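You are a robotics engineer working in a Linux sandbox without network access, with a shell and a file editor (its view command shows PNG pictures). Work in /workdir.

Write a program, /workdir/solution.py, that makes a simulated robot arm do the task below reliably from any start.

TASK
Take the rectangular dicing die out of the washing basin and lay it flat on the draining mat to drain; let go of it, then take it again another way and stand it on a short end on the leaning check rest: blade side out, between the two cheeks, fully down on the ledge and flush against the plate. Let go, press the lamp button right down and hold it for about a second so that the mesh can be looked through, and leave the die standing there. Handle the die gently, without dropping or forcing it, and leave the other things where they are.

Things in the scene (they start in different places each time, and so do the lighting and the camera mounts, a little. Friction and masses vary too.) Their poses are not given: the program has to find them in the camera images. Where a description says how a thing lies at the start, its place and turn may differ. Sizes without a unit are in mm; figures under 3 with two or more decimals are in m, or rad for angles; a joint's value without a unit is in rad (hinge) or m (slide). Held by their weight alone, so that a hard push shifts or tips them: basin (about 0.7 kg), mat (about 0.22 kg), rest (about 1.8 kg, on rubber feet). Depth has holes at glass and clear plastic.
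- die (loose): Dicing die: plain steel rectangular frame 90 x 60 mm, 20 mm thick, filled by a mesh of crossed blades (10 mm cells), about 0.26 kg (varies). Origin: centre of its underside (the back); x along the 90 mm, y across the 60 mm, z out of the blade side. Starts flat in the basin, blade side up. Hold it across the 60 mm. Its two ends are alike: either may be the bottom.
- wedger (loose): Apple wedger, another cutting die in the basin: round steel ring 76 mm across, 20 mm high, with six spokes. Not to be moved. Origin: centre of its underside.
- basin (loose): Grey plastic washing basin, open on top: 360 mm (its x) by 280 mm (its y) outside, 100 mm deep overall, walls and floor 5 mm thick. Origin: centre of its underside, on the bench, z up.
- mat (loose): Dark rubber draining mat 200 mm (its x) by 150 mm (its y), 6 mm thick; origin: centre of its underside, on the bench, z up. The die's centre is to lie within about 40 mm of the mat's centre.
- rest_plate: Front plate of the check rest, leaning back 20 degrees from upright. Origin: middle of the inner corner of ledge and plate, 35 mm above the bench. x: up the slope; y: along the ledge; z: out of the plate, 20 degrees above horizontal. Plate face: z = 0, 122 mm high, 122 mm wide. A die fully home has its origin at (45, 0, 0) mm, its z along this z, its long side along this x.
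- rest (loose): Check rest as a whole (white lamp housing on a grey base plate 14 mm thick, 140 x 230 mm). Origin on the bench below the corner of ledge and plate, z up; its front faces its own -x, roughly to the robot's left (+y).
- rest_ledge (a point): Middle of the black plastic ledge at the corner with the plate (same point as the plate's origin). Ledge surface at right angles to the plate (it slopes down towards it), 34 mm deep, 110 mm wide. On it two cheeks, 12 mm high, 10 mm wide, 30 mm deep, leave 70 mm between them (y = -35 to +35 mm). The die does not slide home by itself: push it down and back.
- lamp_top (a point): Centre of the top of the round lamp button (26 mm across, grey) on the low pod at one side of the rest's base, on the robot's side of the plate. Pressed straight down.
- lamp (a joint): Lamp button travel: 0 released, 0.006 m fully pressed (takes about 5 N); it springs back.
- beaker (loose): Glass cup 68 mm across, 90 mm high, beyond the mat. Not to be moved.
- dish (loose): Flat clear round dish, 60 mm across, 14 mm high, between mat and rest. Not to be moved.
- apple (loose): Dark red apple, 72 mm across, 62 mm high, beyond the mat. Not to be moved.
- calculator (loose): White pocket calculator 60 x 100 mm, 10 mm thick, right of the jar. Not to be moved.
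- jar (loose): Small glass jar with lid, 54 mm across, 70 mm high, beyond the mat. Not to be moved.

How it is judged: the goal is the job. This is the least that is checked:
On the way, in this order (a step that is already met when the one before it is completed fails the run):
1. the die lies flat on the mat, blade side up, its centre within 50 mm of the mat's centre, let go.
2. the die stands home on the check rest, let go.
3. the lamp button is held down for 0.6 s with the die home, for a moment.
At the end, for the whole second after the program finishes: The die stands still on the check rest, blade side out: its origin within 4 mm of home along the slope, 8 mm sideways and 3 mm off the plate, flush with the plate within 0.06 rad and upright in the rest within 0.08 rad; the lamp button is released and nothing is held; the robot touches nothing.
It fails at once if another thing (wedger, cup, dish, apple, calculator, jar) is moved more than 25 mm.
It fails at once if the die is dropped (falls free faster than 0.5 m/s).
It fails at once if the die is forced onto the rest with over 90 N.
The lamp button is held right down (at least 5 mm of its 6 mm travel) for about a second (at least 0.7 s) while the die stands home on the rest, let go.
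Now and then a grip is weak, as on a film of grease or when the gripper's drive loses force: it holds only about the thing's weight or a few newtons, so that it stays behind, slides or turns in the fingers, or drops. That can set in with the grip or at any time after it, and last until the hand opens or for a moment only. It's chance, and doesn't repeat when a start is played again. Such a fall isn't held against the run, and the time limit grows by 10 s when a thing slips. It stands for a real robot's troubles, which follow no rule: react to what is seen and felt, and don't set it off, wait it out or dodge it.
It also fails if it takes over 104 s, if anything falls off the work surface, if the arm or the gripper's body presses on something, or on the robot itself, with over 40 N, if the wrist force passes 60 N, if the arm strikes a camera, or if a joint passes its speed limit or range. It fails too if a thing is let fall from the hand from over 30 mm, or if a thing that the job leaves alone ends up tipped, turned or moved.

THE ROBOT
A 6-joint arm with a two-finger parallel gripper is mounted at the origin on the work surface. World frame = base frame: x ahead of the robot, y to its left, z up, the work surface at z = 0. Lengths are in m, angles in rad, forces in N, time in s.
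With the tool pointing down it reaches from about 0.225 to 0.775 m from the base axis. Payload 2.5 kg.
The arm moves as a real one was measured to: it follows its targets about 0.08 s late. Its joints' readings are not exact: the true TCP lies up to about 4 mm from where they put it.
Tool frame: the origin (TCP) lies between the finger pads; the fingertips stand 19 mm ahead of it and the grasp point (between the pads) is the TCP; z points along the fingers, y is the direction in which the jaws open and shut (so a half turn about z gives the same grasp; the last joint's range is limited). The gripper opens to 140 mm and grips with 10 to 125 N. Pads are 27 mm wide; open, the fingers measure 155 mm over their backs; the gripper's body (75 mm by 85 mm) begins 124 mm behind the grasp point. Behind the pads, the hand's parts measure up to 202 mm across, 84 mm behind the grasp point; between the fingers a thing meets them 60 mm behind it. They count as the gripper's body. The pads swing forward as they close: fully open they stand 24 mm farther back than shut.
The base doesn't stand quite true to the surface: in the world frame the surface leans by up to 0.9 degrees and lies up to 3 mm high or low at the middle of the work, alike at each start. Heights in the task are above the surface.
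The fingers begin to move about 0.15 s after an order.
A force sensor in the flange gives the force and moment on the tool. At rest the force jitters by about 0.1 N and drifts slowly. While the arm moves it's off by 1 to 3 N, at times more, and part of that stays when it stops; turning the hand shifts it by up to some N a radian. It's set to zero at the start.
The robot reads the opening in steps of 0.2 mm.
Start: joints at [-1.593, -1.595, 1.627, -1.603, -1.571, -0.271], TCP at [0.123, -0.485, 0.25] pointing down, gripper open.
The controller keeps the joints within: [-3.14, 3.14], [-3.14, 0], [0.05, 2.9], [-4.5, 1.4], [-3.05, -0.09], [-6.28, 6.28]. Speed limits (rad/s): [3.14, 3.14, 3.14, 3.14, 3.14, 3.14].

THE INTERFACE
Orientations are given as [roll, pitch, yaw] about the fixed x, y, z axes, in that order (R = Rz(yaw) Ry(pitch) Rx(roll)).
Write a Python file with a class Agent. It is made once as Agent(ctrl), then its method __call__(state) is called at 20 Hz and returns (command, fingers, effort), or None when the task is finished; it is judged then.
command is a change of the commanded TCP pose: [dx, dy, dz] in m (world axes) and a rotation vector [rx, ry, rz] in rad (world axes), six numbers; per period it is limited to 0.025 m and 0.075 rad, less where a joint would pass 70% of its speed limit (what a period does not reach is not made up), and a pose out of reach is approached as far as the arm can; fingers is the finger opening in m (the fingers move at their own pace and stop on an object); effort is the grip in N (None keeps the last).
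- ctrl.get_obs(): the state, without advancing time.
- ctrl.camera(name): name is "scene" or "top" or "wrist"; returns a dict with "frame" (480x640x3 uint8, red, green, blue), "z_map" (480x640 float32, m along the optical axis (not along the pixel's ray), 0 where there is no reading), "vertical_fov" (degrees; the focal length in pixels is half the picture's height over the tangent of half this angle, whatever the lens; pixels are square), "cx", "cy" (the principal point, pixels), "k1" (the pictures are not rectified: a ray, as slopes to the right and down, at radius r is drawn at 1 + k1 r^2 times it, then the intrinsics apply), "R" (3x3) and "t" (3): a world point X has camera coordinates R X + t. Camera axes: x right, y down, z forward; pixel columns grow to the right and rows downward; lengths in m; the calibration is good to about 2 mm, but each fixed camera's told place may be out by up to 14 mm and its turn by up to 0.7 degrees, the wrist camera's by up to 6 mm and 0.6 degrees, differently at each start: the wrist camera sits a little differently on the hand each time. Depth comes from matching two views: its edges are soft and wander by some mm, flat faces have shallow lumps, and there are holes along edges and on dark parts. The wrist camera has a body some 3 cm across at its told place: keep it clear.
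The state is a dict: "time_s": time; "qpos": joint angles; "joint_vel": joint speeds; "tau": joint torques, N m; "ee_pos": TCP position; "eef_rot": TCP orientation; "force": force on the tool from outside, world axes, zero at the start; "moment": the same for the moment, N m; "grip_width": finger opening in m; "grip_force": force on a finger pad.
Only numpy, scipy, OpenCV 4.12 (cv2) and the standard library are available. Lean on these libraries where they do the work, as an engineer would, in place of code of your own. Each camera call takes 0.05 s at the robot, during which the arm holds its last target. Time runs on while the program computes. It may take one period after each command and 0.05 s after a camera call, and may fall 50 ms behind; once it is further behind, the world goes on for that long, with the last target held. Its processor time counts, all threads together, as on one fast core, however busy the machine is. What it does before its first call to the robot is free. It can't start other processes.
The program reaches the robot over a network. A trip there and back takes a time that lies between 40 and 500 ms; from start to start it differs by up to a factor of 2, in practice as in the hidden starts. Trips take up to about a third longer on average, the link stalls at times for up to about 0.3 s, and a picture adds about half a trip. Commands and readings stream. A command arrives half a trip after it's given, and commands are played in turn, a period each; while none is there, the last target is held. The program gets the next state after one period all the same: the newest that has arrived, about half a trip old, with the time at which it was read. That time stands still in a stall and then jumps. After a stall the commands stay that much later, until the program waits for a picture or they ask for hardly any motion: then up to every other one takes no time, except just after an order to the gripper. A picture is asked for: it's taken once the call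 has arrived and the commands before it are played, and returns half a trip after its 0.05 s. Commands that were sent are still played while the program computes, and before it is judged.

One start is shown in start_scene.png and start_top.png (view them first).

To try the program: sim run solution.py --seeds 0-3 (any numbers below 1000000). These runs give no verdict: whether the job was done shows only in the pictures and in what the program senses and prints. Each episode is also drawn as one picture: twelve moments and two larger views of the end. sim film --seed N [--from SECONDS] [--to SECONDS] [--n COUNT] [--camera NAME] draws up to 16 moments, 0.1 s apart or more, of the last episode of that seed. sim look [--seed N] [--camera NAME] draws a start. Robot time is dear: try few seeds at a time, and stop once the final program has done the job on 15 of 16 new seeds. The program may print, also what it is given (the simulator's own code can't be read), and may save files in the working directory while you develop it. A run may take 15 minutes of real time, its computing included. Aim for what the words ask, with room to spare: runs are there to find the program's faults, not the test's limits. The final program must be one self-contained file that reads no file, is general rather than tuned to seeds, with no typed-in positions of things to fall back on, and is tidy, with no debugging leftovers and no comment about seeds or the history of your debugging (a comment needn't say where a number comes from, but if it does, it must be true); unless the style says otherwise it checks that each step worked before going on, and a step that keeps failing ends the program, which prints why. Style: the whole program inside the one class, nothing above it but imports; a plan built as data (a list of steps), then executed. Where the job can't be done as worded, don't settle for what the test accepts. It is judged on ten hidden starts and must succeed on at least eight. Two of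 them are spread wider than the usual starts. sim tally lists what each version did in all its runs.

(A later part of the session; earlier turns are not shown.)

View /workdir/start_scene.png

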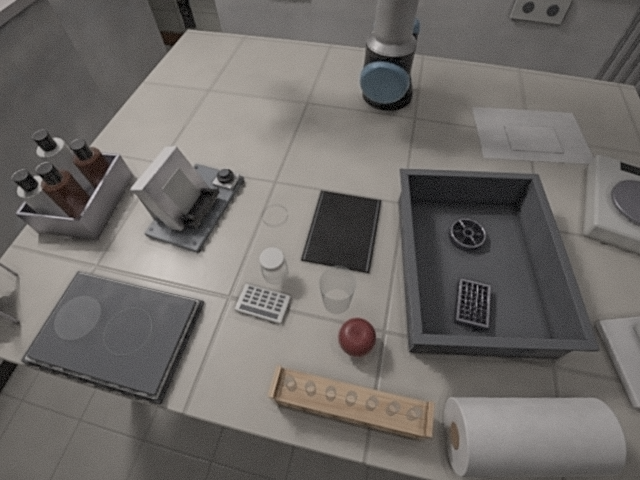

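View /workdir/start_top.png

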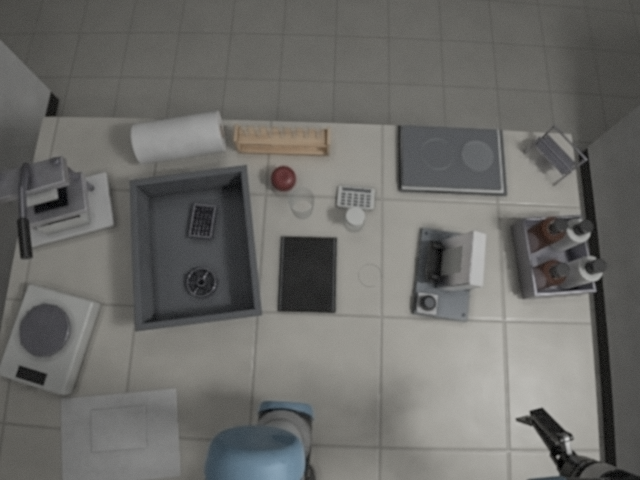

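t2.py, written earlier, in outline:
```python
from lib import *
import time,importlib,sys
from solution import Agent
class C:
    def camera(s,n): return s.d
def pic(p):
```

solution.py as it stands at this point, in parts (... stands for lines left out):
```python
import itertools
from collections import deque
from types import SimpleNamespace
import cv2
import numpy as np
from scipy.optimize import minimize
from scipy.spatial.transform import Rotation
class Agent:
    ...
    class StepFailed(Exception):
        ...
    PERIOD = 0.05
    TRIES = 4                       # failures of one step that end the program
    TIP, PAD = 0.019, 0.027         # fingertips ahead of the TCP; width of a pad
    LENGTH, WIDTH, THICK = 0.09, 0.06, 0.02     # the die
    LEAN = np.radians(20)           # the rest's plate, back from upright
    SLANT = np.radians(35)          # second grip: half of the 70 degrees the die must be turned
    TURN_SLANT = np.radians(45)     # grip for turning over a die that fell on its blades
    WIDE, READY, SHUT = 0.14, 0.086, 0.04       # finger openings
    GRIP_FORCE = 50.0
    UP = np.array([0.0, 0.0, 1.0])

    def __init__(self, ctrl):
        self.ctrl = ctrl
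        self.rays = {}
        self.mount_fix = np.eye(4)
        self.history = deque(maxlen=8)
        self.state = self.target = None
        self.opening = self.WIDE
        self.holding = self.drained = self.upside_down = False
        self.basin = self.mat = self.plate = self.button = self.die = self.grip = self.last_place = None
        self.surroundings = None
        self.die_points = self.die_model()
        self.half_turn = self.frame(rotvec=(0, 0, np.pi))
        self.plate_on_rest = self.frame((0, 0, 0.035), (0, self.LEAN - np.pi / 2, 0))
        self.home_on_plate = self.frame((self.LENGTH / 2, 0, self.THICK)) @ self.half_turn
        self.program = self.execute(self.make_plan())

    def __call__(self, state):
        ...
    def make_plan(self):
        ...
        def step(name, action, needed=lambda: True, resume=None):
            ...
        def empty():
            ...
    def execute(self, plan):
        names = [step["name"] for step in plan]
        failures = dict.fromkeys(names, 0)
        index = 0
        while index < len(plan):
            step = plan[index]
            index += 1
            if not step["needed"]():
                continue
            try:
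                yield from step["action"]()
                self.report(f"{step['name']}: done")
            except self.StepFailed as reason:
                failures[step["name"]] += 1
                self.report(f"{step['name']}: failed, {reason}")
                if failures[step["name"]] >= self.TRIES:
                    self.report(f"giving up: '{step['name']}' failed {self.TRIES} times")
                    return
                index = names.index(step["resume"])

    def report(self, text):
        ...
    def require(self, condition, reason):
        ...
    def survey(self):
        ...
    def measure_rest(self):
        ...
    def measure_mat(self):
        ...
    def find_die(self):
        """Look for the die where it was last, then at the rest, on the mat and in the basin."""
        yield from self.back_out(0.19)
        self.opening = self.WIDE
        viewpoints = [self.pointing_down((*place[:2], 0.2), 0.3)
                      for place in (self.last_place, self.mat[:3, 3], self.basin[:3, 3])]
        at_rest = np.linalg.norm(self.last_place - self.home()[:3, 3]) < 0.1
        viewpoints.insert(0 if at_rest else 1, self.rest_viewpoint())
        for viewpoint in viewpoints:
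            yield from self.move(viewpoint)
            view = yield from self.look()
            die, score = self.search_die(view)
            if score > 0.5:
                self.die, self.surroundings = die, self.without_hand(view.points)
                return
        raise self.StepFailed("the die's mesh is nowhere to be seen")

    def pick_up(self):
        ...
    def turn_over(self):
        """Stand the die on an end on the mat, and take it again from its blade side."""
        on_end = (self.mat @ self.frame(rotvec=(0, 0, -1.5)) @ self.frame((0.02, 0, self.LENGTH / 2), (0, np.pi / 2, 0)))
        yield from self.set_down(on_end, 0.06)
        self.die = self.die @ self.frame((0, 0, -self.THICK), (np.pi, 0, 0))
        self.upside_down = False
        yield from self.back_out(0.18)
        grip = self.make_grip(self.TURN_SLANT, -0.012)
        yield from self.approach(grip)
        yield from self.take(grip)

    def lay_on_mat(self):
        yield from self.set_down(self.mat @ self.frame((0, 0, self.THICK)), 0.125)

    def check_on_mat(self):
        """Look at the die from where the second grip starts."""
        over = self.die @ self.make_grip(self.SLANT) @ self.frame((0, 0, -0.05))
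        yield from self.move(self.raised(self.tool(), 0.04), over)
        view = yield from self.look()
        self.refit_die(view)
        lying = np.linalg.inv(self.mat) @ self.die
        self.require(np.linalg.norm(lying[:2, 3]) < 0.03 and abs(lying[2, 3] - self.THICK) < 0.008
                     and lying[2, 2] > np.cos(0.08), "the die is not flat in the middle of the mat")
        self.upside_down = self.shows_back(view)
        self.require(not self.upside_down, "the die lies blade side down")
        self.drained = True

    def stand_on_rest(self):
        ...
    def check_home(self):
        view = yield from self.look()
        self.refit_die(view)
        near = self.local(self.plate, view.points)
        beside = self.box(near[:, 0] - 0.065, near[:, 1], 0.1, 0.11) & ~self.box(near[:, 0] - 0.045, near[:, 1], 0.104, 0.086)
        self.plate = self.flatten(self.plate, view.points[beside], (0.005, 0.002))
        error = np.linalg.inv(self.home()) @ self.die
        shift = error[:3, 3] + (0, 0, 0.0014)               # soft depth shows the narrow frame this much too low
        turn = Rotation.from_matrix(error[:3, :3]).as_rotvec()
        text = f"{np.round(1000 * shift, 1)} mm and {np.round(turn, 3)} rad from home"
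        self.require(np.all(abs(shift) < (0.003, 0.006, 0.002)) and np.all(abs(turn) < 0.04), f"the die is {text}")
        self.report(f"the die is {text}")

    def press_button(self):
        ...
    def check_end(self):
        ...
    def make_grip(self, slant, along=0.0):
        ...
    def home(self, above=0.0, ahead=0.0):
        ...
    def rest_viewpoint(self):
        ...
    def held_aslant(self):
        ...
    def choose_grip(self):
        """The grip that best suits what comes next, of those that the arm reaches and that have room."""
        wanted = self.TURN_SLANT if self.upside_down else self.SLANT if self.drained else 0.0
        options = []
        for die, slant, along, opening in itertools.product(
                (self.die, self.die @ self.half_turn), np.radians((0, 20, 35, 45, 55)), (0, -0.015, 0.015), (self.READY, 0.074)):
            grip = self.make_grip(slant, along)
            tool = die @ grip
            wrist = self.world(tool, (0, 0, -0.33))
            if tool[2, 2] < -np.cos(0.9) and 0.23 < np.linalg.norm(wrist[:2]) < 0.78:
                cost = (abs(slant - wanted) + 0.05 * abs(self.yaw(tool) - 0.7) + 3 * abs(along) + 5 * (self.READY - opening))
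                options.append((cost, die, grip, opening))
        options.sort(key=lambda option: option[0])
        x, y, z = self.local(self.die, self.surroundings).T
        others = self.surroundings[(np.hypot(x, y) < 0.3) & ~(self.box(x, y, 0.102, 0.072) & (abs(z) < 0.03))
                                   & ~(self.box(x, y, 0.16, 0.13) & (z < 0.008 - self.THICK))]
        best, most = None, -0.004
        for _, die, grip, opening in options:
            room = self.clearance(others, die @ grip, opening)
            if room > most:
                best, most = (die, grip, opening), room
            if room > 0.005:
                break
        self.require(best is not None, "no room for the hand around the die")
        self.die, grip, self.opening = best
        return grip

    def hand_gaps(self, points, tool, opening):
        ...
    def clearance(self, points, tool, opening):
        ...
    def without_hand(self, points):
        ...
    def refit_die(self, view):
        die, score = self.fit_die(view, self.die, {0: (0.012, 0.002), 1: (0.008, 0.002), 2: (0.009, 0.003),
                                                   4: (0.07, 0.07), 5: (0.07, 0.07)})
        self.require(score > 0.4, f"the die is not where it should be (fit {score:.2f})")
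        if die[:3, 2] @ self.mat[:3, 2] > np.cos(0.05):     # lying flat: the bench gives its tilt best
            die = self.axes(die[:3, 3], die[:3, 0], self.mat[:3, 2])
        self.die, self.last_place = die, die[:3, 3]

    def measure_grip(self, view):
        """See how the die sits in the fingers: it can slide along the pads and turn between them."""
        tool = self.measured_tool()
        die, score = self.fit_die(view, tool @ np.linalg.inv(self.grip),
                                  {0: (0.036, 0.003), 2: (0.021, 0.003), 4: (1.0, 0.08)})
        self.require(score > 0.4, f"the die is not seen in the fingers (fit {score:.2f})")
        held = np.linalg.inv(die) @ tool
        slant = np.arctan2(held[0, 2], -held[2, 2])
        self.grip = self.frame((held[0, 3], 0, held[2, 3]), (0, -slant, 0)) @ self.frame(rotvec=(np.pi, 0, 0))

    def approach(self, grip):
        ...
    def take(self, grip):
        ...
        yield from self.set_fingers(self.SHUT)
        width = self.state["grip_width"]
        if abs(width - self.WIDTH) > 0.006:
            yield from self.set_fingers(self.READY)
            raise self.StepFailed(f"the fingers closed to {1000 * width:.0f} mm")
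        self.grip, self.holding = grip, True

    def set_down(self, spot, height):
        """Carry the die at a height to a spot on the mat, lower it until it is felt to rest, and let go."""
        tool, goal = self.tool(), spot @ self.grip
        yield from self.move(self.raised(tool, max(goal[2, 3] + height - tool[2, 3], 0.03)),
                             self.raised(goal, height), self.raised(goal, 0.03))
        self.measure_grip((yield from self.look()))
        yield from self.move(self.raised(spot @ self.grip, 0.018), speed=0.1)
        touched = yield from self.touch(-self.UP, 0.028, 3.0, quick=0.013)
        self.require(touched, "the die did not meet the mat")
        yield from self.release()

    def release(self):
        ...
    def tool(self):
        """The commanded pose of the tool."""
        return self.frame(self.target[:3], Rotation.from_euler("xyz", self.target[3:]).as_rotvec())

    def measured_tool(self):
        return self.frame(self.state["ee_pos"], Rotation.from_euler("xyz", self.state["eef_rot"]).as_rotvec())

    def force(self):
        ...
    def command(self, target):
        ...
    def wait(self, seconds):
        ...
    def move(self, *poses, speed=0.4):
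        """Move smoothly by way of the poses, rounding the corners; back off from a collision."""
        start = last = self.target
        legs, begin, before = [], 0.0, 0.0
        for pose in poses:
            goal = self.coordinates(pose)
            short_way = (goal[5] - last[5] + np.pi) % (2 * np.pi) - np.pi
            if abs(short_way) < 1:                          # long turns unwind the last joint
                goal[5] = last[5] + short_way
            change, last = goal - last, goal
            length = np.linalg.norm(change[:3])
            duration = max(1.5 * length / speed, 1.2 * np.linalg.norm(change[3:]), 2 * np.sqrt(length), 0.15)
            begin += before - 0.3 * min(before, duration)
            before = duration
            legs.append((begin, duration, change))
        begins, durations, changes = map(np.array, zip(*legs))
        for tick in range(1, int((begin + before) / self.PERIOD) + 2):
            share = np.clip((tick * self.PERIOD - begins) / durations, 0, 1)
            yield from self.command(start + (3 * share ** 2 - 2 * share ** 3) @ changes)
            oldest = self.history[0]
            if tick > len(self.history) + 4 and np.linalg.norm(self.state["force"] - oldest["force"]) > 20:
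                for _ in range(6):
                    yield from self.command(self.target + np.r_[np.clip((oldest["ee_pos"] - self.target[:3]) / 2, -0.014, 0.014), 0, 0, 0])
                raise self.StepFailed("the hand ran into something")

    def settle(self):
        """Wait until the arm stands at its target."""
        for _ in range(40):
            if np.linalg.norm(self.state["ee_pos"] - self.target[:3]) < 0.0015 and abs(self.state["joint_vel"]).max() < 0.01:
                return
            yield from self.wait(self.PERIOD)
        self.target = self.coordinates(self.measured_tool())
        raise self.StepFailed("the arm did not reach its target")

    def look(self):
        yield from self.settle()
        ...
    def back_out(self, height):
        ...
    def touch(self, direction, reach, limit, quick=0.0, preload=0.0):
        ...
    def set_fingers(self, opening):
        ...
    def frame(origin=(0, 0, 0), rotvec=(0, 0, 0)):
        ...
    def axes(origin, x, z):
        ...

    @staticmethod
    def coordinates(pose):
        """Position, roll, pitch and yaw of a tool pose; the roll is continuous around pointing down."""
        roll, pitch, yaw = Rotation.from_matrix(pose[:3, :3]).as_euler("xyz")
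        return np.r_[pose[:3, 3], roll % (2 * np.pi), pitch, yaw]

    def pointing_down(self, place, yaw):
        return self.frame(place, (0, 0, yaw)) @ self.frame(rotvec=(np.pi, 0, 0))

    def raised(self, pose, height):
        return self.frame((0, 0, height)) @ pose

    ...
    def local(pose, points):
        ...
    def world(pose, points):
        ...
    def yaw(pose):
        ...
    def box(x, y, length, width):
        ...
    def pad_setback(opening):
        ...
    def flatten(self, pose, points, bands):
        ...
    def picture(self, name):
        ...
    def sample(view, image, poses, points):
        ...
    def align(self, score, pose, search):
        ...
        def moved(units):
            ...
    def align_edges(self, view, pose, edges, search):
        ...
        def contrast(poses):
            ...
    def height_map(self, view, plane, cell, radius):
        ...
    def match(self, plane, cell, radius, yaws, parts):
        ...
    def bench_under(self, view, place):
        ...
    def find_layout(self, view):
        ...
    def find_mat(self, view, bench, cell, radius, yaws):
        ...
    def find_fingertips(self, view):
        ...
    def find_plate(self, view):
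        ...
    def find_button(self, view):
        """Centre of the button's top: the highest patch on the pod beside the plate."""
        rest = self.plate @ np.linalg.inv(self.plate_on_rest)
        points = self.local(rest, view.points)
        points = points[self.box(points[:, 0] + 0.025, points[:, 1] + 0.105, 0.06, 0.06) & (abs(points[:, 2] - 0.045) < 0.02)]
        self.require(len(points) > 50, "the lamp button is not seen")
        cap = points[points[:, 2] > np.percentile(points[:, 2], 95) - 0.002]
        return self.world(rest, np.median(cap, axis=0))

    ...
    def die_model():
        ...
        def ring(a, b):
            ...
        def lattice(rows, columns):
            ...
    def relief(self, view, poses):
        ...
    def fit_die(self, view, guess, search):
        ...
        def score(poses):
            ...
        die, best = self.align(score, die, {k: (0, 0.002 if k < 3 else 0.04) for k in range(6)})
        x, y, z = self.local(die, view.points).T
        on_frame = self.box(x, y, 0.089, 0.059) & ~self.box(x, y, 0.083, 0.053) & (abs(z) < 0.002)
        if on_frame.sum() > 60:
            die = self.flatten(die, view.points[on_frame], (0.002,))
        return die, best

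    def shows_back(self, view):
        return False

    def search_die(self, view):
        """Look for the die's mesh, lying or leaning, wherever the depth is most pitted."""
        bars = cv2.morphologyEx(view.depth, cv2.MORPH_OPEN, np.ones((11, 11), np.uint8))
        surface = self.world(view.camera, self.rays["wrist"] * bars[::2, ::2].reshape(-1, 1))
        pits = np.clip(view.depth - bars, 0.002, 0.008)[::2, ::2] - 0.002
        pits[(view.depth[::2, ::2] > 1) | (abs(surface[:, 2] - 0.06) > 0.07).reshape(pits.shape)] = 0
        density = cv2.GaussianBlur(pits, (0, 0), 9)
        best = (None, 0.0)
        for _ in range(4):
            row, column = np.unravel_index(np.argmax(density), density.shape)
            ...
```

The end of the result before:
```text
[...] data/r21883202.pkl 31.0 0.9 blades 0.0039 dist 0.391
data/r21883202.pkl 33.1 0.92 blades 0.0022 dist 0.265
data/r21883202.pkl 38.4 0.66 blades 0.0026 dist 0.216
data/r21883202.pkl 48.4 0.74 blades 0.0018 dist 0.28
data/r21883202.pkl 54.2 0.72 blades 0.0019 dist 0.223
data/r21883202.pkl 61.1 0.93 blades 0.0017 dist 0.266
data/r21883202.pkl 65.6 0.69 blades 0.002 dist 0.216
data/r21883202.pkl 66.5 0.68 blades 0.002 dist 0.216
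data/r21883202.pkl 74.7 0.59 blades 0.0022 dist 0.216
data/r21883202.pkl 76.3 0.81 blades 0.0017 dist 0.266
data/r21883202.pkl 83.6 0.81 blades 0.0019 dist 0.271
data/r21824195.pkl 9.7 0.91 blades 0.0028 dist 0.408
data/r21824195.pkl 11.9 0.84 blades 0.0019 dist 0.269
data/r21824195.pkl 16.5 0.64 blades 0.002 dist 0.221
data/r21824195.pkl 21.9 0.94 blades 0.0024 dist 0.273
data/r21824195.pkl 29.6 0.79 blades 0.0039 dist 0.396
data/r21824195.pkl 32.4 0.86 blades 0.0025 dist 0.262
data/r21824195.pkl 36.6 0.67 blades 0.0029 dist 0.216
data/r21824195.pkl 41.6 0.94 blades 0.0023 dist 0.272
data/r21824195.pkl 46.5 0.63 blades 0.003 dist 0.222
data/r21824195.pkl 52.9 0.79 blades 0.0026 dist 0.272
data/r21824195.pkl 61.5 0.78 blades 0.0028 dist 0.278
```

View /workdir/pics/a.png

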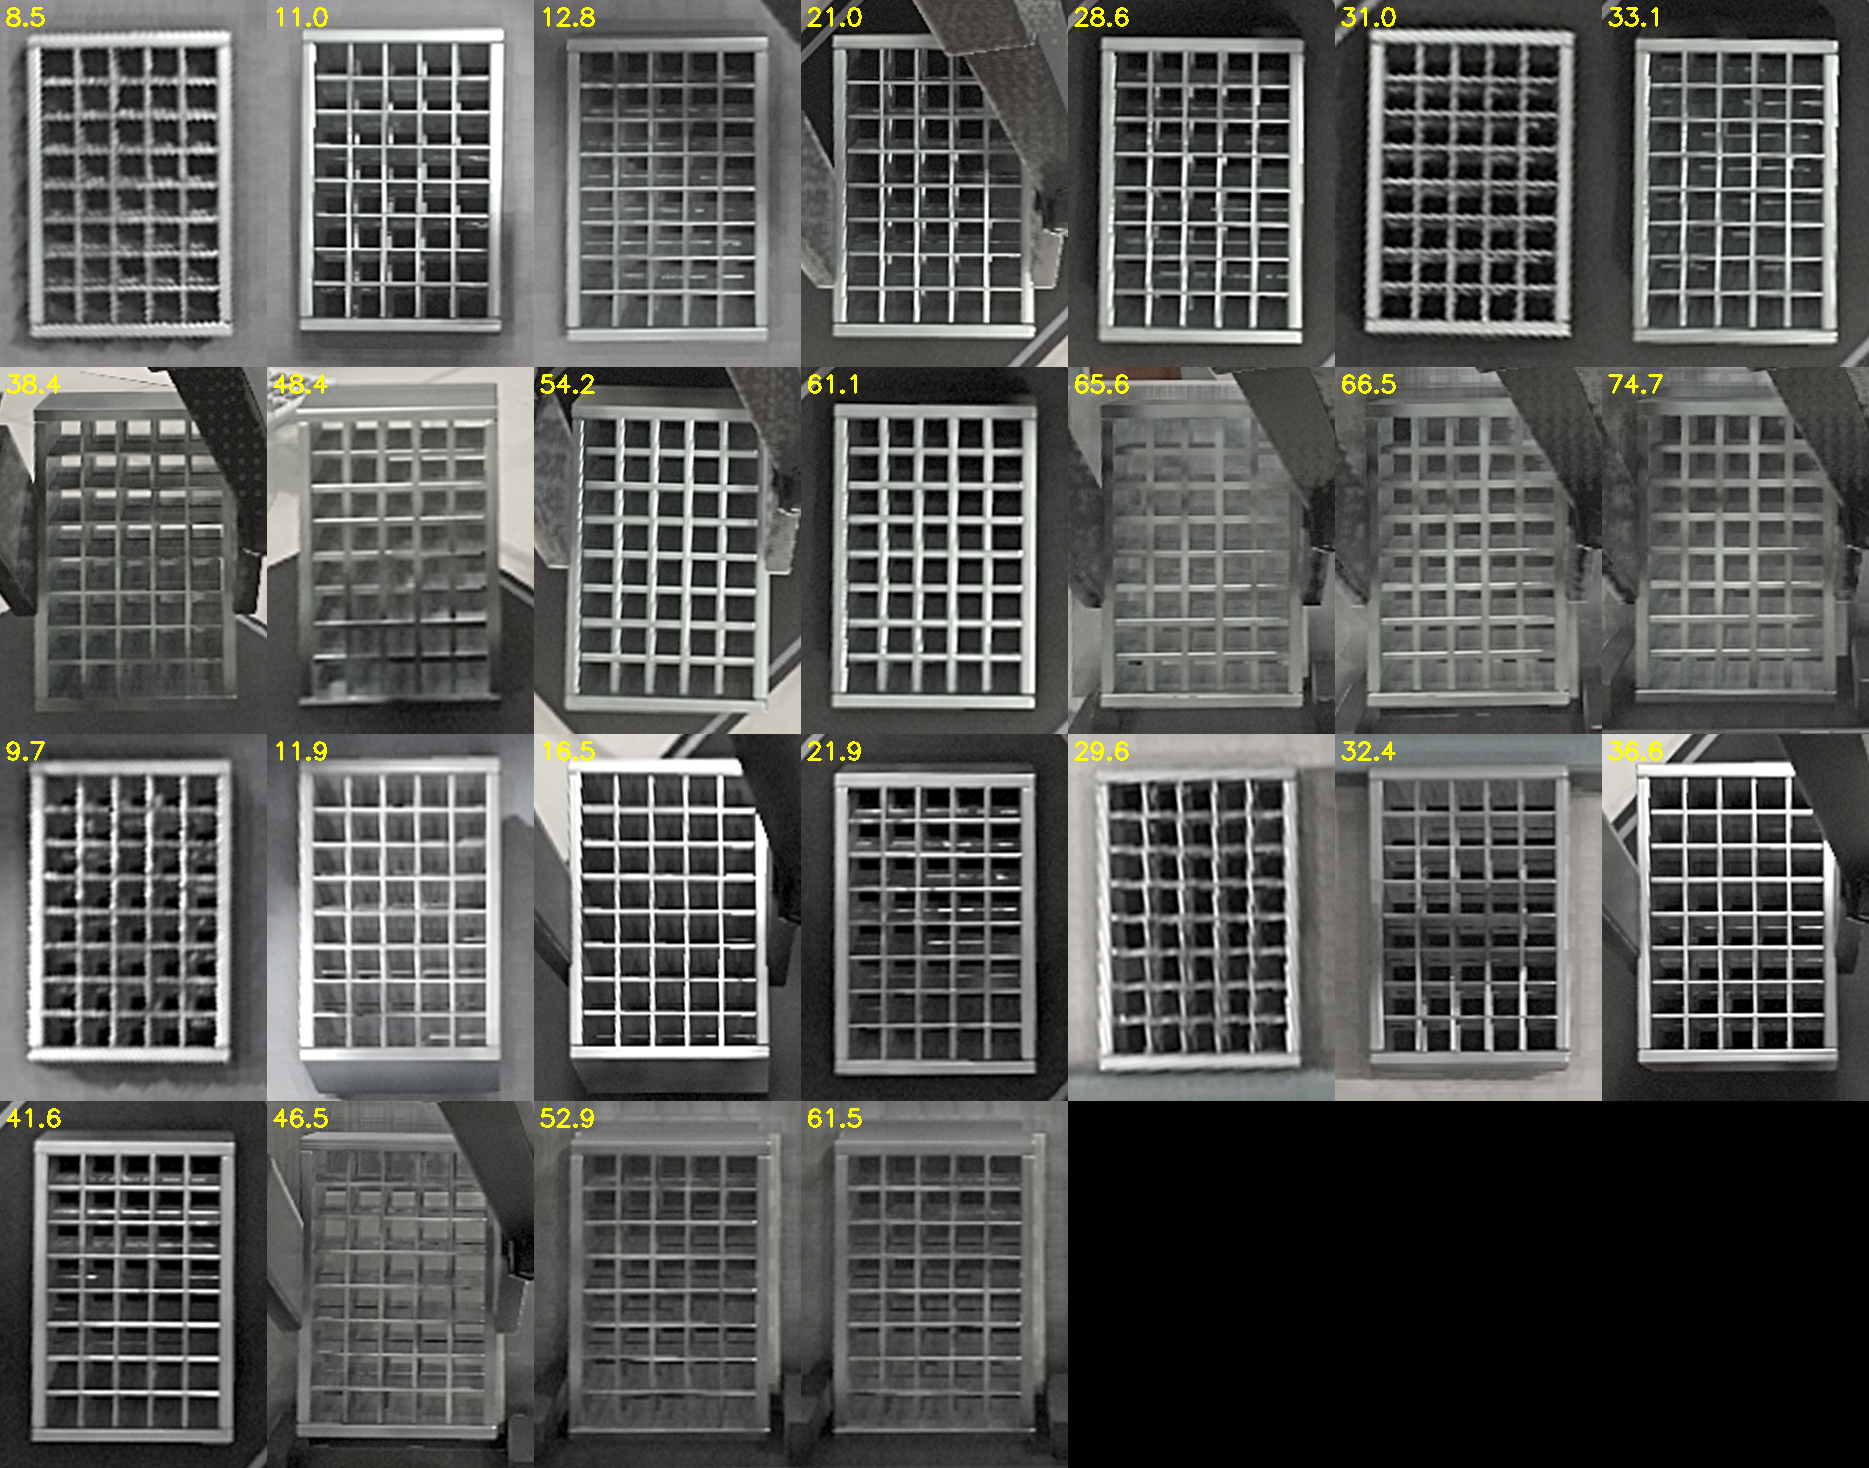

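```bash
cd /workdir; sim film --seed 12 --from 10 --to 17.1 --n 16 --camera scene; cat > t4.py <<'E'
from t2 import *
def joints(T,L):
    z=T[:,:3,2]; p5=T[:,:3,3]-L*z
    q1=np.arctan2(p5[:,1],p5[:,0])-np.arcsin(.1333/np.hypot(p5[:,0],p5[:,1]))
    out=np.c_[np.cos(q1),np.sin(q1),0*q1]; n=np.cross([0,0,1],out)
    a=np.cross(z,n); a/=np.linalg.norm(a,axis=1,keepdims=True)
    p4=p5-.0997*a; r=(p4*out).sum(1); h=p4[:,2]-.1625
    q3=np.arccos((r*r+h*h-.425**2-.3922**2)/(2*.425*.3922))
    q2=-np.arctan2(h,r)-np.arctan2(.3922*np.sin(q3),.425+.3922*np.cos(q3))
    q4=-np.arcsin(a[:,2])-q2-q3-np.pi/2; q5=-np.arccos((z*n).sum(1))
    q6=np.arctan2(-(T[:,:3,1]*a).sum(1),(T[:,:3,0]*a).sum(1))
    return np.c_[q1,q2,q3,q4,q5,np.unwrap(q6)]
log,pics=pickle.load(open('data/r21883202.pkl','rb'))
T=np.array([F(l[0]['ee_pos'],Rot.from_euler('xyz',l[0]['eef_rot']).as_rotvec()) for l in log]); Q=np.array([l[0]['qpos'] for l in log])
for L in(.30,.31,.32,.325,.33,.34): print(L,abs(joints(T,L)-Q).max(0))
for l in log:
    if abs(l[0]['joint_vel']).max()>1.9: print(l[0]['time_s'],l[0]['qpos'].round(2),l[0]['joint_vel'].round(2),l[0]['ee_pos'])
E
python3 t4.py
```

View /workdir/pics/part_5_12.png

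```text
picture: /workdir/pics/part_5_12.png
0.3 [0.0526 0.084  0.1229 0.142  0.0231 0.074 ]
0.31 [0.0323 0.0492 0.0747 0.085  0.0134 0.0454]
0.32 [0.0119 0.0158 0.0241 0.0279 0.0036 0.0167]
0.325 [0.0026 0.0031 0.0024 0.0059 0.0015 0.0026]
0.33 [0.0114 0.0204 0.0292 0.0291 0.0065 0.0141]
0.34 [0.0296 0.055  0.0859 0.086  0.0167 0.0403]
15.9833 [ 0.23 -1.47  2.07 -2.69 -1.91  0.51] [-0.96 -0.78  1.04 -0.89  1.06 -1.92] [0.5843 0.1665 0.1483]
16.0333 [ 0.18 -1.51  2.12 -2.73 -1.85  0.41] [-1.08 -0.79  1.   -0.74  1.19 -2.  ] [0.5789 0.1517 0.1482]
16.0917 [ 0.12 -1.55  2.17 -2.77 -1.78  0.29] [-1.23 -0.8   0.92 -0.53  1.34 -2.09] [0.5724 0.134  0.1482]
16.1167 [ 0.08 -1.57  2.2  -2.78 -1.75  0.24] [-1.29 -0.8   0.88 -0.43  1.39 -2.11] [0.5695 0.1262 0.1482]
16.1833 [-0.01 -1.62  2.25 -2.8  -1.65  0.1 ] [-1.42 -0.76  0.74 -0.12  1.5  -2.17] [0.5619 0.1055 0.1481]
16.2417 [-0.09 -1.67  2.29 -2.8  -1.56 -0.03] [-1.48 -0.71  0.6   0.15  1.52 -2.19] [0.5553 0.0876 0.148 ]
16.2833 [-0.15 -1.7   2.31 -2.79 -1.5  -0.12] [-1.49 -0.66  0.49  0.34  1.5  -2.19] [0.5508 0.0752 0.148 ]
16.3417 [-0.24 -1.73  2.34 -2.76 -1.41 -0.25] [-1.47 -0.57  0.35  0.59  1.43 -2.19] [0.5446 0.0583 0.1479]
16.375 [-0.29 -1.75  2.35 -2.74 -1.36 -0.32] [-1.45 -0.52  0.27  0.71  1.38 -2.19] [0.5412 0.0489 0.1479]
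16.425 [-0.36 -1.77  2.36 -2.7  -1.3  -0.43] [-1.4  -0.43  0.15  0.88  1.27 -2.19] [0.5362 0.0352 0.1479]
16.4833 [-0.44 -1.8   2.36 -2.65 -1.23 -0.56] [-1.32 -0.32  0.03  1.05  1.14 -2.19] [0.5306 0.0197 0.1479]
16.5417 [-0.51 -1.81  2.36 -2.58 -1.17 -0.69] [-1.24 -0.22 -0.09  1.18  0.99 -2.19] [0.5251 0.0046 0.1478]
16.5917 [-0.57 -1.82  2.35 -2.52 -1.12 -0.8 ] [-1.15 -0.13 -0.18  1.26  0.85 -2.17] [ 0.5205 -0.008   0.1478]
16.6417 [-0.63 -1.82  2.34 -2.46 -1.08 -0.91] [-1.03 -0.04 -0.25  1.27  0.7  -2.08] [ 0.5161 -0.0203  0.1478]
16.6917 [-0.68 -1.82  2.33 -2.39 -1.05 -1.01] [-0.9   0.04 -0.3   1.23  0.55 -1.93] [ 0.5119 -0.0319  0.1479]
```

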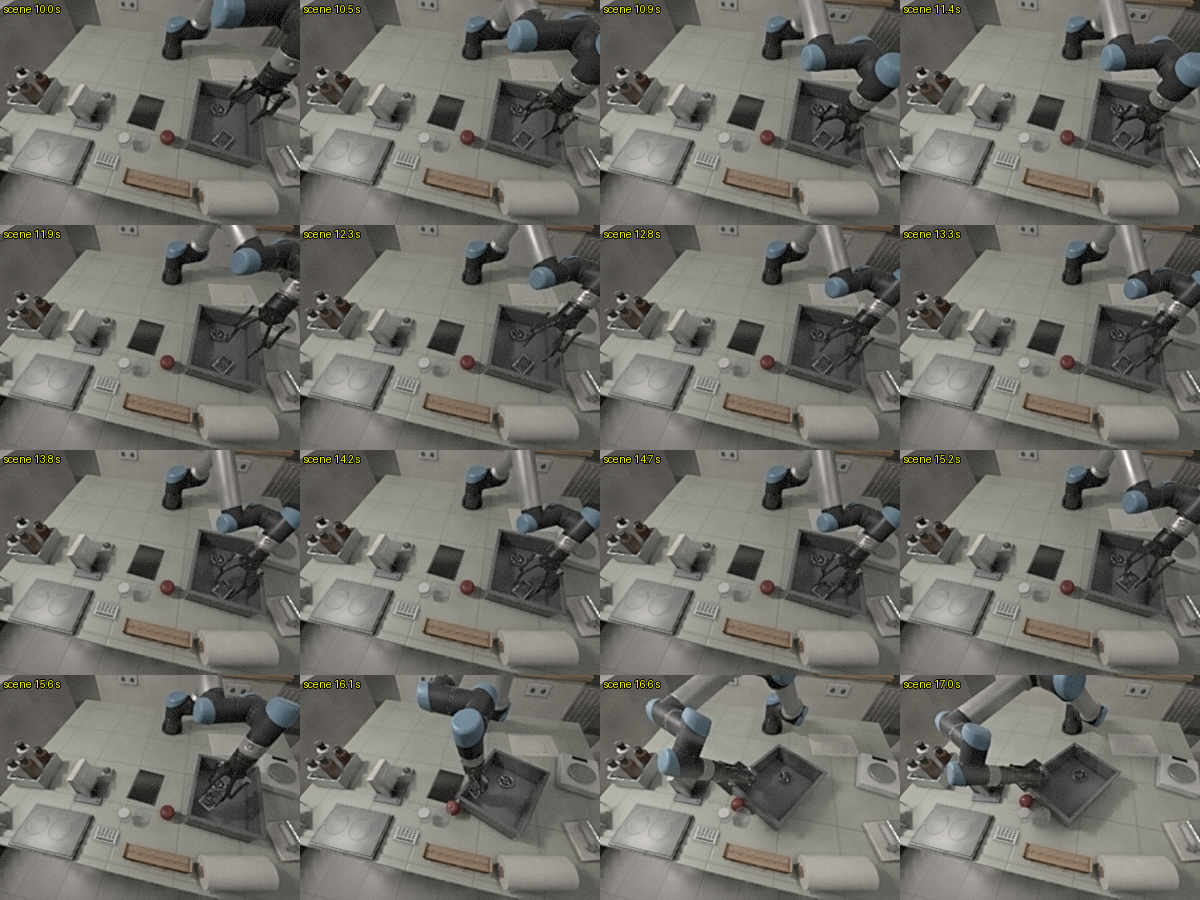

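```bash
cd /workdir; cat > t5.py <<'E'
from t2 import *
import os
np.set_printoptions(precision=2,suppress=True,linewidth=200)
def prof(v,d,c):
    o=np.arange(-5,5.1,.25); out=[]
    raw=cv2.cvtColor(c['frame'],cv2.COLOR_RGB2GRAY).astype(np.float32)
    for ax in (0,1):
        xs=(np.arange(7)-3)*10.25 if ax==0 else (np.arange(8)-3.5)*10.25; ys=(np.arange(5)-2)*10.4 if ax==0 else (np.arange(4)-1.5)*10.4
        P=np.array([[(x+k*(ax==0),y+k*(ax==1),0) for k in o] for x in xs for y in ys])/1000
        g=A.sample(v,raw,d[None],P.reshape(-1,3))[0].reshape(-1,len(o)); s,e=A.sample(v,v.depth,d[None],P.reshape(-1,3)); z=(s-e).reshape(-1,len(o))*1000
        ws=[]
        for r in g:
            i=12+np.argmax(r[12:29]); lo=r.min(); h=(r[i]+np.percentile(r,25))/2; a=b=i
            while a>0 and r[a-1]>h:a-=1
            while b<len(r)-1 and r[b+1]>h:b+=1
            ws.append((b-a+1)*.25)
        out+=[np.median(ws),np.median(z.min(1)),np.median((z<z.min(1,keepdims=True)+2).sum(1))*.25]
    return np.array(out)
for f in sorted(glob.glob('data/r*.pkl'))[int(sys.argv[1]):]:
    log,pics=pickle.load(open(f,'rb'))
    for p in pics:
        if p[0]!='wrist' or not .07<p[2]['grip_width']<.1: continue
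        v=pic(p); d,s=A.search_die(v)
        if s>.5: print(f[-10:],'%5.1f'%p[2]['time_s'],'tilt %2.0f'%np.degrees(np.arccos(d[2,2])),'view %2.0f'%np.degrees(np.arccos(d[:3,2]@(v.camera[:3,3]-d[:3,3])/np.linalg.norm(v.camera[:3,3]-d[:3,3]))),prof(v,d,p[1]))
E
python3 t5.py 2
```

```text
799112.pkl  10.3 tilt  0 view 15 [1.5  4.44 2.25 2.12 6.57 2.  ]
799112.pkl  19.2 tilt  1 view 20 [1.   4.22 2.75 1.75 6.47 2.  ]
799112.pkl  29.4 tilt 71 view 21 [1.   4.2  2.5  2.   6.93 2.12]
799112.pkl  38.1 tilt 73 view 22 [1.5  3.46 2.75 2.   7.53 2.75]
799492.pkl  11.4 tilt  1 view 15 [1.25 4.33 2.25 1.75 7.09 2.  ]
799492.pkl  21.0 tilt  1 view 19 [1.25 4.04 2.5  1.75 6.62 2.  ]
799492.pkl  31.8 tilt 71 view 21 [1.   3.87 2.5  2.5  6.83 2.25]
799492.pkl  40.4 tilt 71 view 21 [1.25 3.4  2.75 2.5  6.06 2.62]
799503.pkl  11.5 tilt  0 view 16 [1.   4.38 2.25 1.5  6.53 2.  ]
799503.pkl  20.8 tilt  1 view 21 [1.   4.08 2.5  2.   6.51 2.25]
799503.pkl  31.5 tilt 71 view 22 [1.25 4.25 2.75 2.25 6.98 2.25]
799503.pkl  40.4 tilt 70 view 22 [1.25 3.96 3.   2.   6.37 2.75]
799775.pkl  11.4 tilt  1 view 14 [1.25 4.85 2.25 1.75 6.65 2.25]
799775.pkl  20.9 tilt  1 view 21 [1.25 3.96 2.5  1.75 7.29 2.38]
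799775.pkl  32.9 tilt 71 view 22 [1.25 4.22 2.5  1.5  7.22 2.25]
799775.pkl  42.2 tilt 70 view 21 [1.25 3.71 2.75 1.75 7.01 2.75]
807542.pkl  10.5 tilt  1 view 16 [1.25 4.55 2.25 1.75 6.08 2.  ]
807542.pkl  19.1 tilt  2 view 19 [1.5  3.33 2.25 1.75 6.48 2.12]
807542.pkl  29.8 tilt 71 view 20 [1.75 4.15 2.5  1.75 6.8  2.  ]
807542.pkl  38.3 tilt 71 view 22 [1.5  3.97 2.75 2.   6.91 2.75]
807926.pkl  11.9 tilt  1 view 17 [1.25 4.52 2.25 1.5  7.27 2.  ]
807926.pkl  22.3 tilt  1 view 20 [1.25 4.53 2.25 1.88 6.82 2.25]
807926.pkl  34.5 tilt 71 view 20 [1.25 3.74 2.5  1.75 6.69 2.25]
807926.pkl  43.8 tilt 71 view 22 [1.25 4.17 2.75 1.75 7.13 2.62]
821680.pkl  10.6 tilt  1 view 17 [1.   4.72 2.25 1.75 6.98 2.12]
821680.pkl  17.9 tilt  1 view 23 [1.25 3.76 2.75 1.5  7.36 2.5 ]
821680.pkl  26.1 tilt  1 view 20 [1.25 4.1  2.5  2.25 6.99 2.25]
821680.pkl  37.3 tilt 72 view 21 [3.5  3.33 2.5  2.25 6.81 2.25]
821680.pkl  46.1 tilt 71 view 20 [1.75 3.65 2.5  2.25 7.42 2.25]
823650.pkl  11.7 tilt  1 view 17 [1.25 4.58 2.25 1.75 7.1  2.25]
823650.pkl  20.5 tilt  1 view 19 [1.5  3.67 2.5  1.75 7.31 2.25]
823650.pkl  37.6 tilt  1 view 20 [1.5  3.91 2.75 1.75 7.22 2.25]
823650.pkl  48.6 tilt 70 view 20 [1.25 3.85 2.5  1.75 6.89 2.  ]
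823650.pkl  56.8 tilt 71 view 20 [1.25 3.78 2.5  1.75 7.08 2.38]
824195.pkl  11.9 tilt  2 view 37 [1.5  2.83 3.5  1.75 4.88 3.12]
824195.pkl  21.9 tilt  1 view 19 [1.5  4.17 2.5  2.   6.83 2.  ]
824195.pkl  32.4 tilt  2 view 16 [1.5  4.21 2.25 1.75 6.93 2.25]
824195.pkl  41.6 tilt  1 view 19 [1.5  3.84 2.5  2.   6.85 2.25]
824195.pkl  52.9 tilt 70 view 20 [1.25 3.37 2.5  1.75 6.35 2.25]
824195.pkl  61.5 tilt 70 view 20 [1.25 4.06 2.5  1.75 6.7  2.5 ]
883202.pkl  11.0 tilt  2 view 15 [1.   4.49 2.25 1.5  6.92 2.  ]
883202.pkl  12.8 tilt  2 view 17 [1.25 4.13 2.25 1.75 6.66 2.  ]
883202.pkl  28.6 tilt  1 view 20 [1.25 3.52 2.5  1.75 6.87 2.  ]
883202.pkl  33.1 tilt  1 view 30 [1.25 3.1  3.   1.75 5.8  2.5 ]
883202.pkl  48.4 tilt 90 view 31 [1.5  2.84 3.25 2.75 4.2  2.25]
883202.pkl  61.1 tilt  1 view 20 [2.   3.19 2.5  2.62 4.31 2.  ]
883202.pkl  76.3 tilt 70 view 21 [1.75 2.49 2.5  2.5  4.63 2.  ]
883202.pkl  83.6 tilt 72 view 19 [2.5  2.65 2.5  2.5  4.25 2.  ]
```

```bash
cd /workdir; python3 - <<'E'
s=open('solution.py').read()
def between(a,b,new):
    global s
    i=s.index(a); j=s.index(b,i); s=s[:i]+new+s[j:]
def rep(a,b):
    global s
    assert s.count(a)==1,(a,s.count(a)); s=s.replace(a,b)
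rep("self.holding = self.drained = self.upside_down = False","self.holding = self.drained = self.upside_down = self.mishap = False")
rep("                failures[step[\"name\"]] += 1\n","                self.mishap = True\n                failures[step[\"name\"]] += 1\n")
rep('''    def shows_back(self, view):
        return False
''','''    def shows_back(self, view):
        """Is the die's back towards the camera? It can only have turned over in a mishap.

        Soft depth shows the thin blade edges about 7 mm below the frame, their thick backs about 4 mm."""
        spots = itertools.product((np.arange(8) - 3.5) * 10.25, (np.arange(4) - 1.5) * 10.4, np.linspace(-2, 2, 9))
        seen, expected = self.sample(view, view.depth, self.die[None], np.array([(x, y + dy, 0) for x, y, dy in spots]) / 1000)
        return self.mishap and np.median((seen - expected).reshape(-1, 9).min(axis=1)) < 0.0052
''')
rep("self.set_down(on_end, 0.06)","self.set_down(on_end)")
rep("self.frame((0, 0, self.THICK)), 0.125)","self.frame((0, 0, self.THICK)))")
rep('''    def set_down(self, spot, height):
        """Carry the die at a height to a spot on the mat, lower it until it is felt to rest, and let go."""
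        tool, goal = self.tool(), spot @ self.grip
''','''    def set_down(self, spot):
        """Carry the die to a spot on the mat, lower it until it is felt to rest, and let go."""
        tool, goal = self.tool(), spot @ self.grip
        height = 0.13                                       # clears the basin's rim
''')
rep("on_end = (self.mat @ self.frame(rotvec=(0, 0, -1.5)) @ self.frame((0.02, 0, self.LENGTH / 2), (0, np.pi / 2, 0)))","on_end = self.mat @ self.frame(rotvec=(0, 0, -1.5)) @ self.frame((0.02, 0, self.LENGTH / 2), (0, np.pi / 2, 0))")
rep("np.radians((0, 20, 35, 45, 55))","np.radians((0, 20, 35, 45))")
rep('''            wrist = self.world(tool, (0, 0, -0.33))
            if tool[2, 2] < -np.cos(0.9) and 0.23 < np.linalg.norm(wrist[:2]) < 0.78:
                cost = (abs(slant - wanted) + 0.05 * abs(self.yaw(tool) - 0.7) + 3 * abs(along) + 5 * (self.READY - opening))
''','''            elbow = self.joints(np.array([tool, self.raised(tool, 0.16)]))[:, 2]
            if tool[2, 2] < -np.cos(0.9) and np.all((0.3 < elbow) & (elbow < 2.75)):
                cost = abs(slant - wanted) + 0.05 * abs(self.yaw(tool) - 0.7) + 3 * abs(along) + 5 * (self.READY - opening)
''')
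between("        begins, durations, changes","    def settle",'''        begins, durations, changes = map(np.array, zip(*legs))

        def sampled(periods):
            share = np.clip((np.linspace(0, begin + before, periods + 1)[:, None] - begins) / durations, 0, 1)
            return start + (3 * share ** 2 - 2 * share ** 3) @ changes

        path = sampled(int((begin + before) / self.PERIOD) + 1)
        angles = self.joints(self.pose(path))
        self.require(np.isfinite(angles).all(), "the way leads out of the arm's reach")
        steps = np.diff(path, axis=0)
        haste = max(abs(np.diff(np.unwrap(angles, axis=0), axis=0)).max() / (self.JOINT_SPEED * self.PERIOD),
                    np.linalg.norm(steps[:, :3], axis=1).max() / 0.023, np.linalg.norm(steps[:, 3:], axis=1).max() / 0.066, 1)
        path = sampled(int(np.ceil(haste * len(steps))))
        for tick in range(1, len(path)):
            yield from self.command(path[tick])
            if tick > 12 and np.linalg.norm(self.state["force"] - self.history[0]["force"]) > 20:
                for target in path[tick - 12:tick][::-1]:
                    yield from self.command(target)
                raise self.StepFailed("the hand ran into something")

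''')
rep("    GRIP_FORCE = 50.0\n","    GRIP_FORCE = 50.0\n    JOINT_SPEED = 1.9               # the controller cuts commands short at 2.2 rad/s\n")
rep('''        return self.frame(self.target[:3], Rotation.from_euler("xyz", self.target[3:]).as_rotvec())''','''        return self.pose(self.target)''')
rep('''        return self.frame(self.state["ee_pos"], Rotation.from_euler("xyz", self.state["eef_rot"]).as_rotvec())''','''        return self.pose(np.r_[self.state["ee_pos"], self.state["eef_rot"]])''')
rep('''    def pointing_down(''','''    def pose(self, coordinates):
        return self.frame(coordinates[..., :3], Rotation.from_euler("xyz", coordinates[..., 3:]).as_rotvec())

    @staticmethod
    def joints(tools):
        """Joint angles, elbow up, for a stack of tool poses; NaN out of reach. The links are a UR5e's."""
        upper_arm, forearm = 0.425, 0.3922
        x, y, z = tools[:, :3, 0], tools[:, :3, 1], tools[:, :3, 2]
        wrist = tools[:, :3, 3] - 0.325 * z
        with np.errstate(invalid="ignore"):
            base = np.arctan2(wrist[:, 1], wrist[:, 0]) - np.arcsin(0.1333 / np.hypot(wrist[:, 0], wrist[:, 1]))
            outward = np.column_stack([np.cos(base), np.sin(base), np.zeros_like(base)])
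            sideways = np.cross((0, 0, 1), outward)
            link = np.cross(z, sideways)
            link /= np.linalg.norm(link, axis=1, keepdims=True)
            end = wrist - 0.0997 * link
            out, up = (end * outward).sum(axis=1), end[:, 2] - 0.1625
            elbow = np.arccos((out ** 2 + up ** 2 - upper_arm ** 2 - forearm ** 2) / (2 * upper_arm * forearm))
            shoulder = -np.arctan2(up, out) - np.arctan2(forearm * np.sin(elbow), upper_arm + forearm * np.cos(elbow))
            return np.column_stack([base, shoulder, elbow, -np.arcsin(link[:, 2]) - shoulder - elbow - np.pi / 2,
                                    -np.arccos((z * sideways).sum(axis=1)),
                                    np.arctan2(-(y * link).sum(axis=1), (x * link).sum(axis=1))])

    def pointing_down(''')
rep('''        viewpoints = [self.pointing_down((*place[:2], 0.2), 0.3)
                      for place in (self.last_place, self.mat[:3, 3], self.basin[:3, 3])]
''','''        viewpoints = [self.pointing_down((*place[:2], 0.2), yaw) @ self.frame((-0.04, 0, 0)) for place, yaw in (
            (self.last_place, self.yaw(self.basin)), (self.mat[:3, 3], self.yaw(self.mat)),
            (self.basin[:3, 3], self.yaw(self.basin) + 0.8))]
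''')
rep('''        self.plate = self.flatten(self.plate, view.points[beside], (0.005, 0.002))
''','''        self.plate = self.flatten(self.plate, view.points[beside], (0.005, 0.002))
''')
rep('''        self.refit_die(view)
        near = self.local(self.plate''','''        self.refit_die(view)
        self.upside_down = self.shows_back(view)
        self.require(not self.upside_down, "the die stands blade side in")
        near = self.local(self.plate''')
rep('''        cap = points[points[:, 2] > np.percentile(points[:, 2], 95) - 0.002]
        return self.world(rest, np.median(cap, axis=0))''','''        cap = points[points[:, 2] > np.percentile(points[:, 2], 95) - 0.002]
        return self.world(rest, np.median(cap, axis=0))''')
open('solution.py','w').write(s)
d=open('dbg.txt').read()
d=d.replace("    def measure_grip",'''    def find_plate(s,v):
        r=super().find_plate(v); s._ps=r[1]; return r
    def find_button(s,v):
        r=super().find_button(v); print('   plate score',round(s._ps,2),'button',(s.local(s.plate@np.linalg.inv(s.plate_on_rest),r)*1000).round(1)); return r
    def choose_grip(s):
        g=super().choose_grip(); print('   grip slant',round(np.degrees(np.arctan2(g[0,2],-g[2,2]))),'x',g[0,3].round(3),'open',s.opening,'die',s.die[:3,3].round(3),'yaw',round(s.yaw(s.die),2),'tilt',round(np.degrees(np.arccos(s.die[2,2])))); return g
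    def measure_grip''').replace("        print('   grip moved'","        if abs(e-np.eye(4)).max()>.02 or abs(e[:3,3]).max()>.0015: print('   grip moved'")
open('dbg.txt','w').write(d)
E
cat > flip.txt <<'E'


_C=Agent
class Agent(_C):
    _k=0
    def shows_back(s,v):
        r=super().shows_back(v)
        if s._inj=='flip' and s._k==0 and s.drained is False and s.die[2,2]>.9 and np.linalg.norm(s.die[:2,3]-s.mat[:2,3])<.05: r=True
        return r
    def turn_over(s):
        s._k+=1
        yield from super().turn_over()
E
sed -i "s/s._inj and s._n/s._inj and s._inj!='flip' and s._n/" inj.txt
echo '["flip",[2,2.2],[2,3.2],[1,1.55]]' > inj.json; rm -rf data/lock*; cat solution.py dbg.txt inj.txt flip.txt > dev.py; time sim run dev.py --seeds 14-17
```

```text
seed 14: stopped at 114.01 s: out of time (114.01 s, 0.34 s of it while the program computed)
  peaks (forces smoothed over 0.04 s; joint_speed as a share of its limit): {'wrist_N': 18.97, 'joint_speed': 0.53}
  printed:
    inject flip
       plate score 0.4 button [ -25.1 -106.1   45.4]
       grip slant 0 x 0.0 open 0.086 die [0.486 0.278 0.014] yaw 0.52 tilt 1
       touch True 17.7 peak 19.7 t 21.0
     22.9 s  check the die on the mat: failed, the die lies blade side down
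       grip slant 45 x -0.004 open 0.086 die [ 0.473 -0.097  0.016] yaw 0.63 tilt 1
       touch True 13.4 peak 9.1 t 37.4
       grip moved [ 2.3  0.  -0.5] [ 0.   0.7 -0. ] F 58
       touch True 18.4 peak 12.6 t 55.0
     56.5 s  check the die on the mat: failed, the die lies blade side down
       grip slant 45 x -0.004 open 0.086 die [ 0.473 -0.099  0.016] yaw 0.62 tilt 2
       touch True 13.5 peak 10.7 t 71.0
       touch True 18.4 peak 15.3 t 89.4
     90.9 s  check the die on the mat: failed, the die lies blade side down
       grip slant 45 x -0.004 open 0.086 die [ 0.473 -0.099  0.016] yaw 0.63 tilt 2
    /workdir/data/r21918926.pkl min grip 10.31412273645401
       touch True 13.3 peak 10.9 t 105.4
seed 15: ran (61.46 s, 0.33 s of it while the program computed)
  peaks (forces smoothed over 0.04 s; joint_speed as a share of its limit): {'wrist_N': 17.98, 'joint_speed': 0.58}
  printed:
    inject [1, 1.55]
       plate score 0.39 button [ -23.2 -104.7   45.4]
       grip slant 0 x 0.0 open 0.086 die [0.393 0.312 0.015] yaw -0.28 tilt 2
     14.8 s  lay the die on the mat: failed, the die slipped out of the fingers
       grip slant 0 x 0.0 open 0.086 die [ 0.62  -0.035  0.015] yaw 2.1 tilt 1
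       touch True 17.5 peak 12.9 t 31.9
       touch True 4.3 peak 9.5 t 42.7
       touch True 21.3 peak 6.0 t 49.8
     51.5 s  the die is [ 1.1 -0.1 -0.1] mm and [ 0.004  0.009 -0.012] rad from home
       touch True 11.3 peak 18.2 t 56.8
     58.5 s  the button was held 6.0 mm down with 7.5 N
     59.7 s  the die is [ 0.7  0.1 -0.3] mm and [-0.002  0.001 -0.004] rad from home
    /workdir/data/r21912113.pkl min grip 0.0
seed 16: ran (54.07 s, 0.28 s of it while the program computed)
  peaks (forces smoothed over 0.04 s; joint_speed as a share of its limit): {'wrist_N': 25.49, 'joint_speed': 0.55}
  printed:
    inject [2, 3.2]
       plate score 0.3 button [ -24.7 -103.3   45.8]
       grip slant 0 x 0.0 open 0.086 die [0.579 0.234 0.015] yaw 0.49 tilt 2
       touch True 19.3 peak 14.0 t 20.2
       touch True -0.0 peak 10.4 t 28.4
     30.4 s  stand the die on the rest: failed, the arm did not reach its target
     33.0 s  stand the die on the rest: failed, the arm did not reach its target
       grip moved [ 21.1  -0.  -10.3] [-0.   0.3 -0. ] F 50
       touch True 9.9 peak 9.8 t 39.0
       touch True 19.0 peak 5.4 t 43.2
     44.6 s  the die is [-0.9  0.2 -0.6] mm and [-0.002 -0.01  -0.001] rad from home
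       touch True 11.8 peak 16.1 t 49.7
     51.3 s  the button was held 6.1 mm down with 7.7 N
     52.4 s  the die is [-0.8  0.1 -0.2] mm and [-0.006 -0.013  0.01 ] rad from home
    /workdir/data/r21910984.pkl min grip 0.0
seed 17: ran (73.06 s, 0.31 s of it while the program computed)
  peaks (forces smoothed over 0.04 s; joint_speed as a share of its limit): {'wrist_N': 16.68, 'joint_speed': 0.57}
  printed:
    inject [2, 2.2]
       plate score 0.38 button [ -25.3 -103.5   45.3]
       grip slant 0 x 0.0 open 0.086 die [0.416 0.235 0.017] yaw 0.15 tilt 3
       touch True 20.3 peak 9.6 t 21.5
       grip moved [ 5.5  0.  -0.6] [ 0.   0.5 -0. ] F 50
     28.1 s  stand the die on the rest: failed, the die slipped out of the fingers
       grip slant 35 x 0.012 open 0.086 die [ 0.592 -0.302  0.018] yaw 1.15 tilt 2
       touch True 21.7 peak 10.8 t 44.8
       touch True 5.1 peak 7.8 t 55.2
       touch True 20.6 peak 6.0 t 61.1
     62.8 s  the die is [ 0.6 -0.4 -0.1] mm and [-0.002  0.    -0.   ] rad from home
       touch True 12.0 peak 16.1 t 68.5
     70.1 s  the button was held 6.6 mm down with 5.9 N
     71.3 s  the die is [0.6 0.1 0. ] mm and [-0.007 -0.003  0.006] rad from home
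    /workdir/data/r21913608.pkl min grip 50.271575720507826
seed 14 drawn, picture: /workdir/pics/film_28_14.png
seed 15 drawn, picture: /workdir/pics/film_28_15.png
seed 16 drawn, picture: /workdir/pics/film_28_16.png
seed 17 drawn, picture: /workdir/pics/film_28_17.png
4 run

real	3m16.750s
user	0m0.048s
sys	0m0.015s
```

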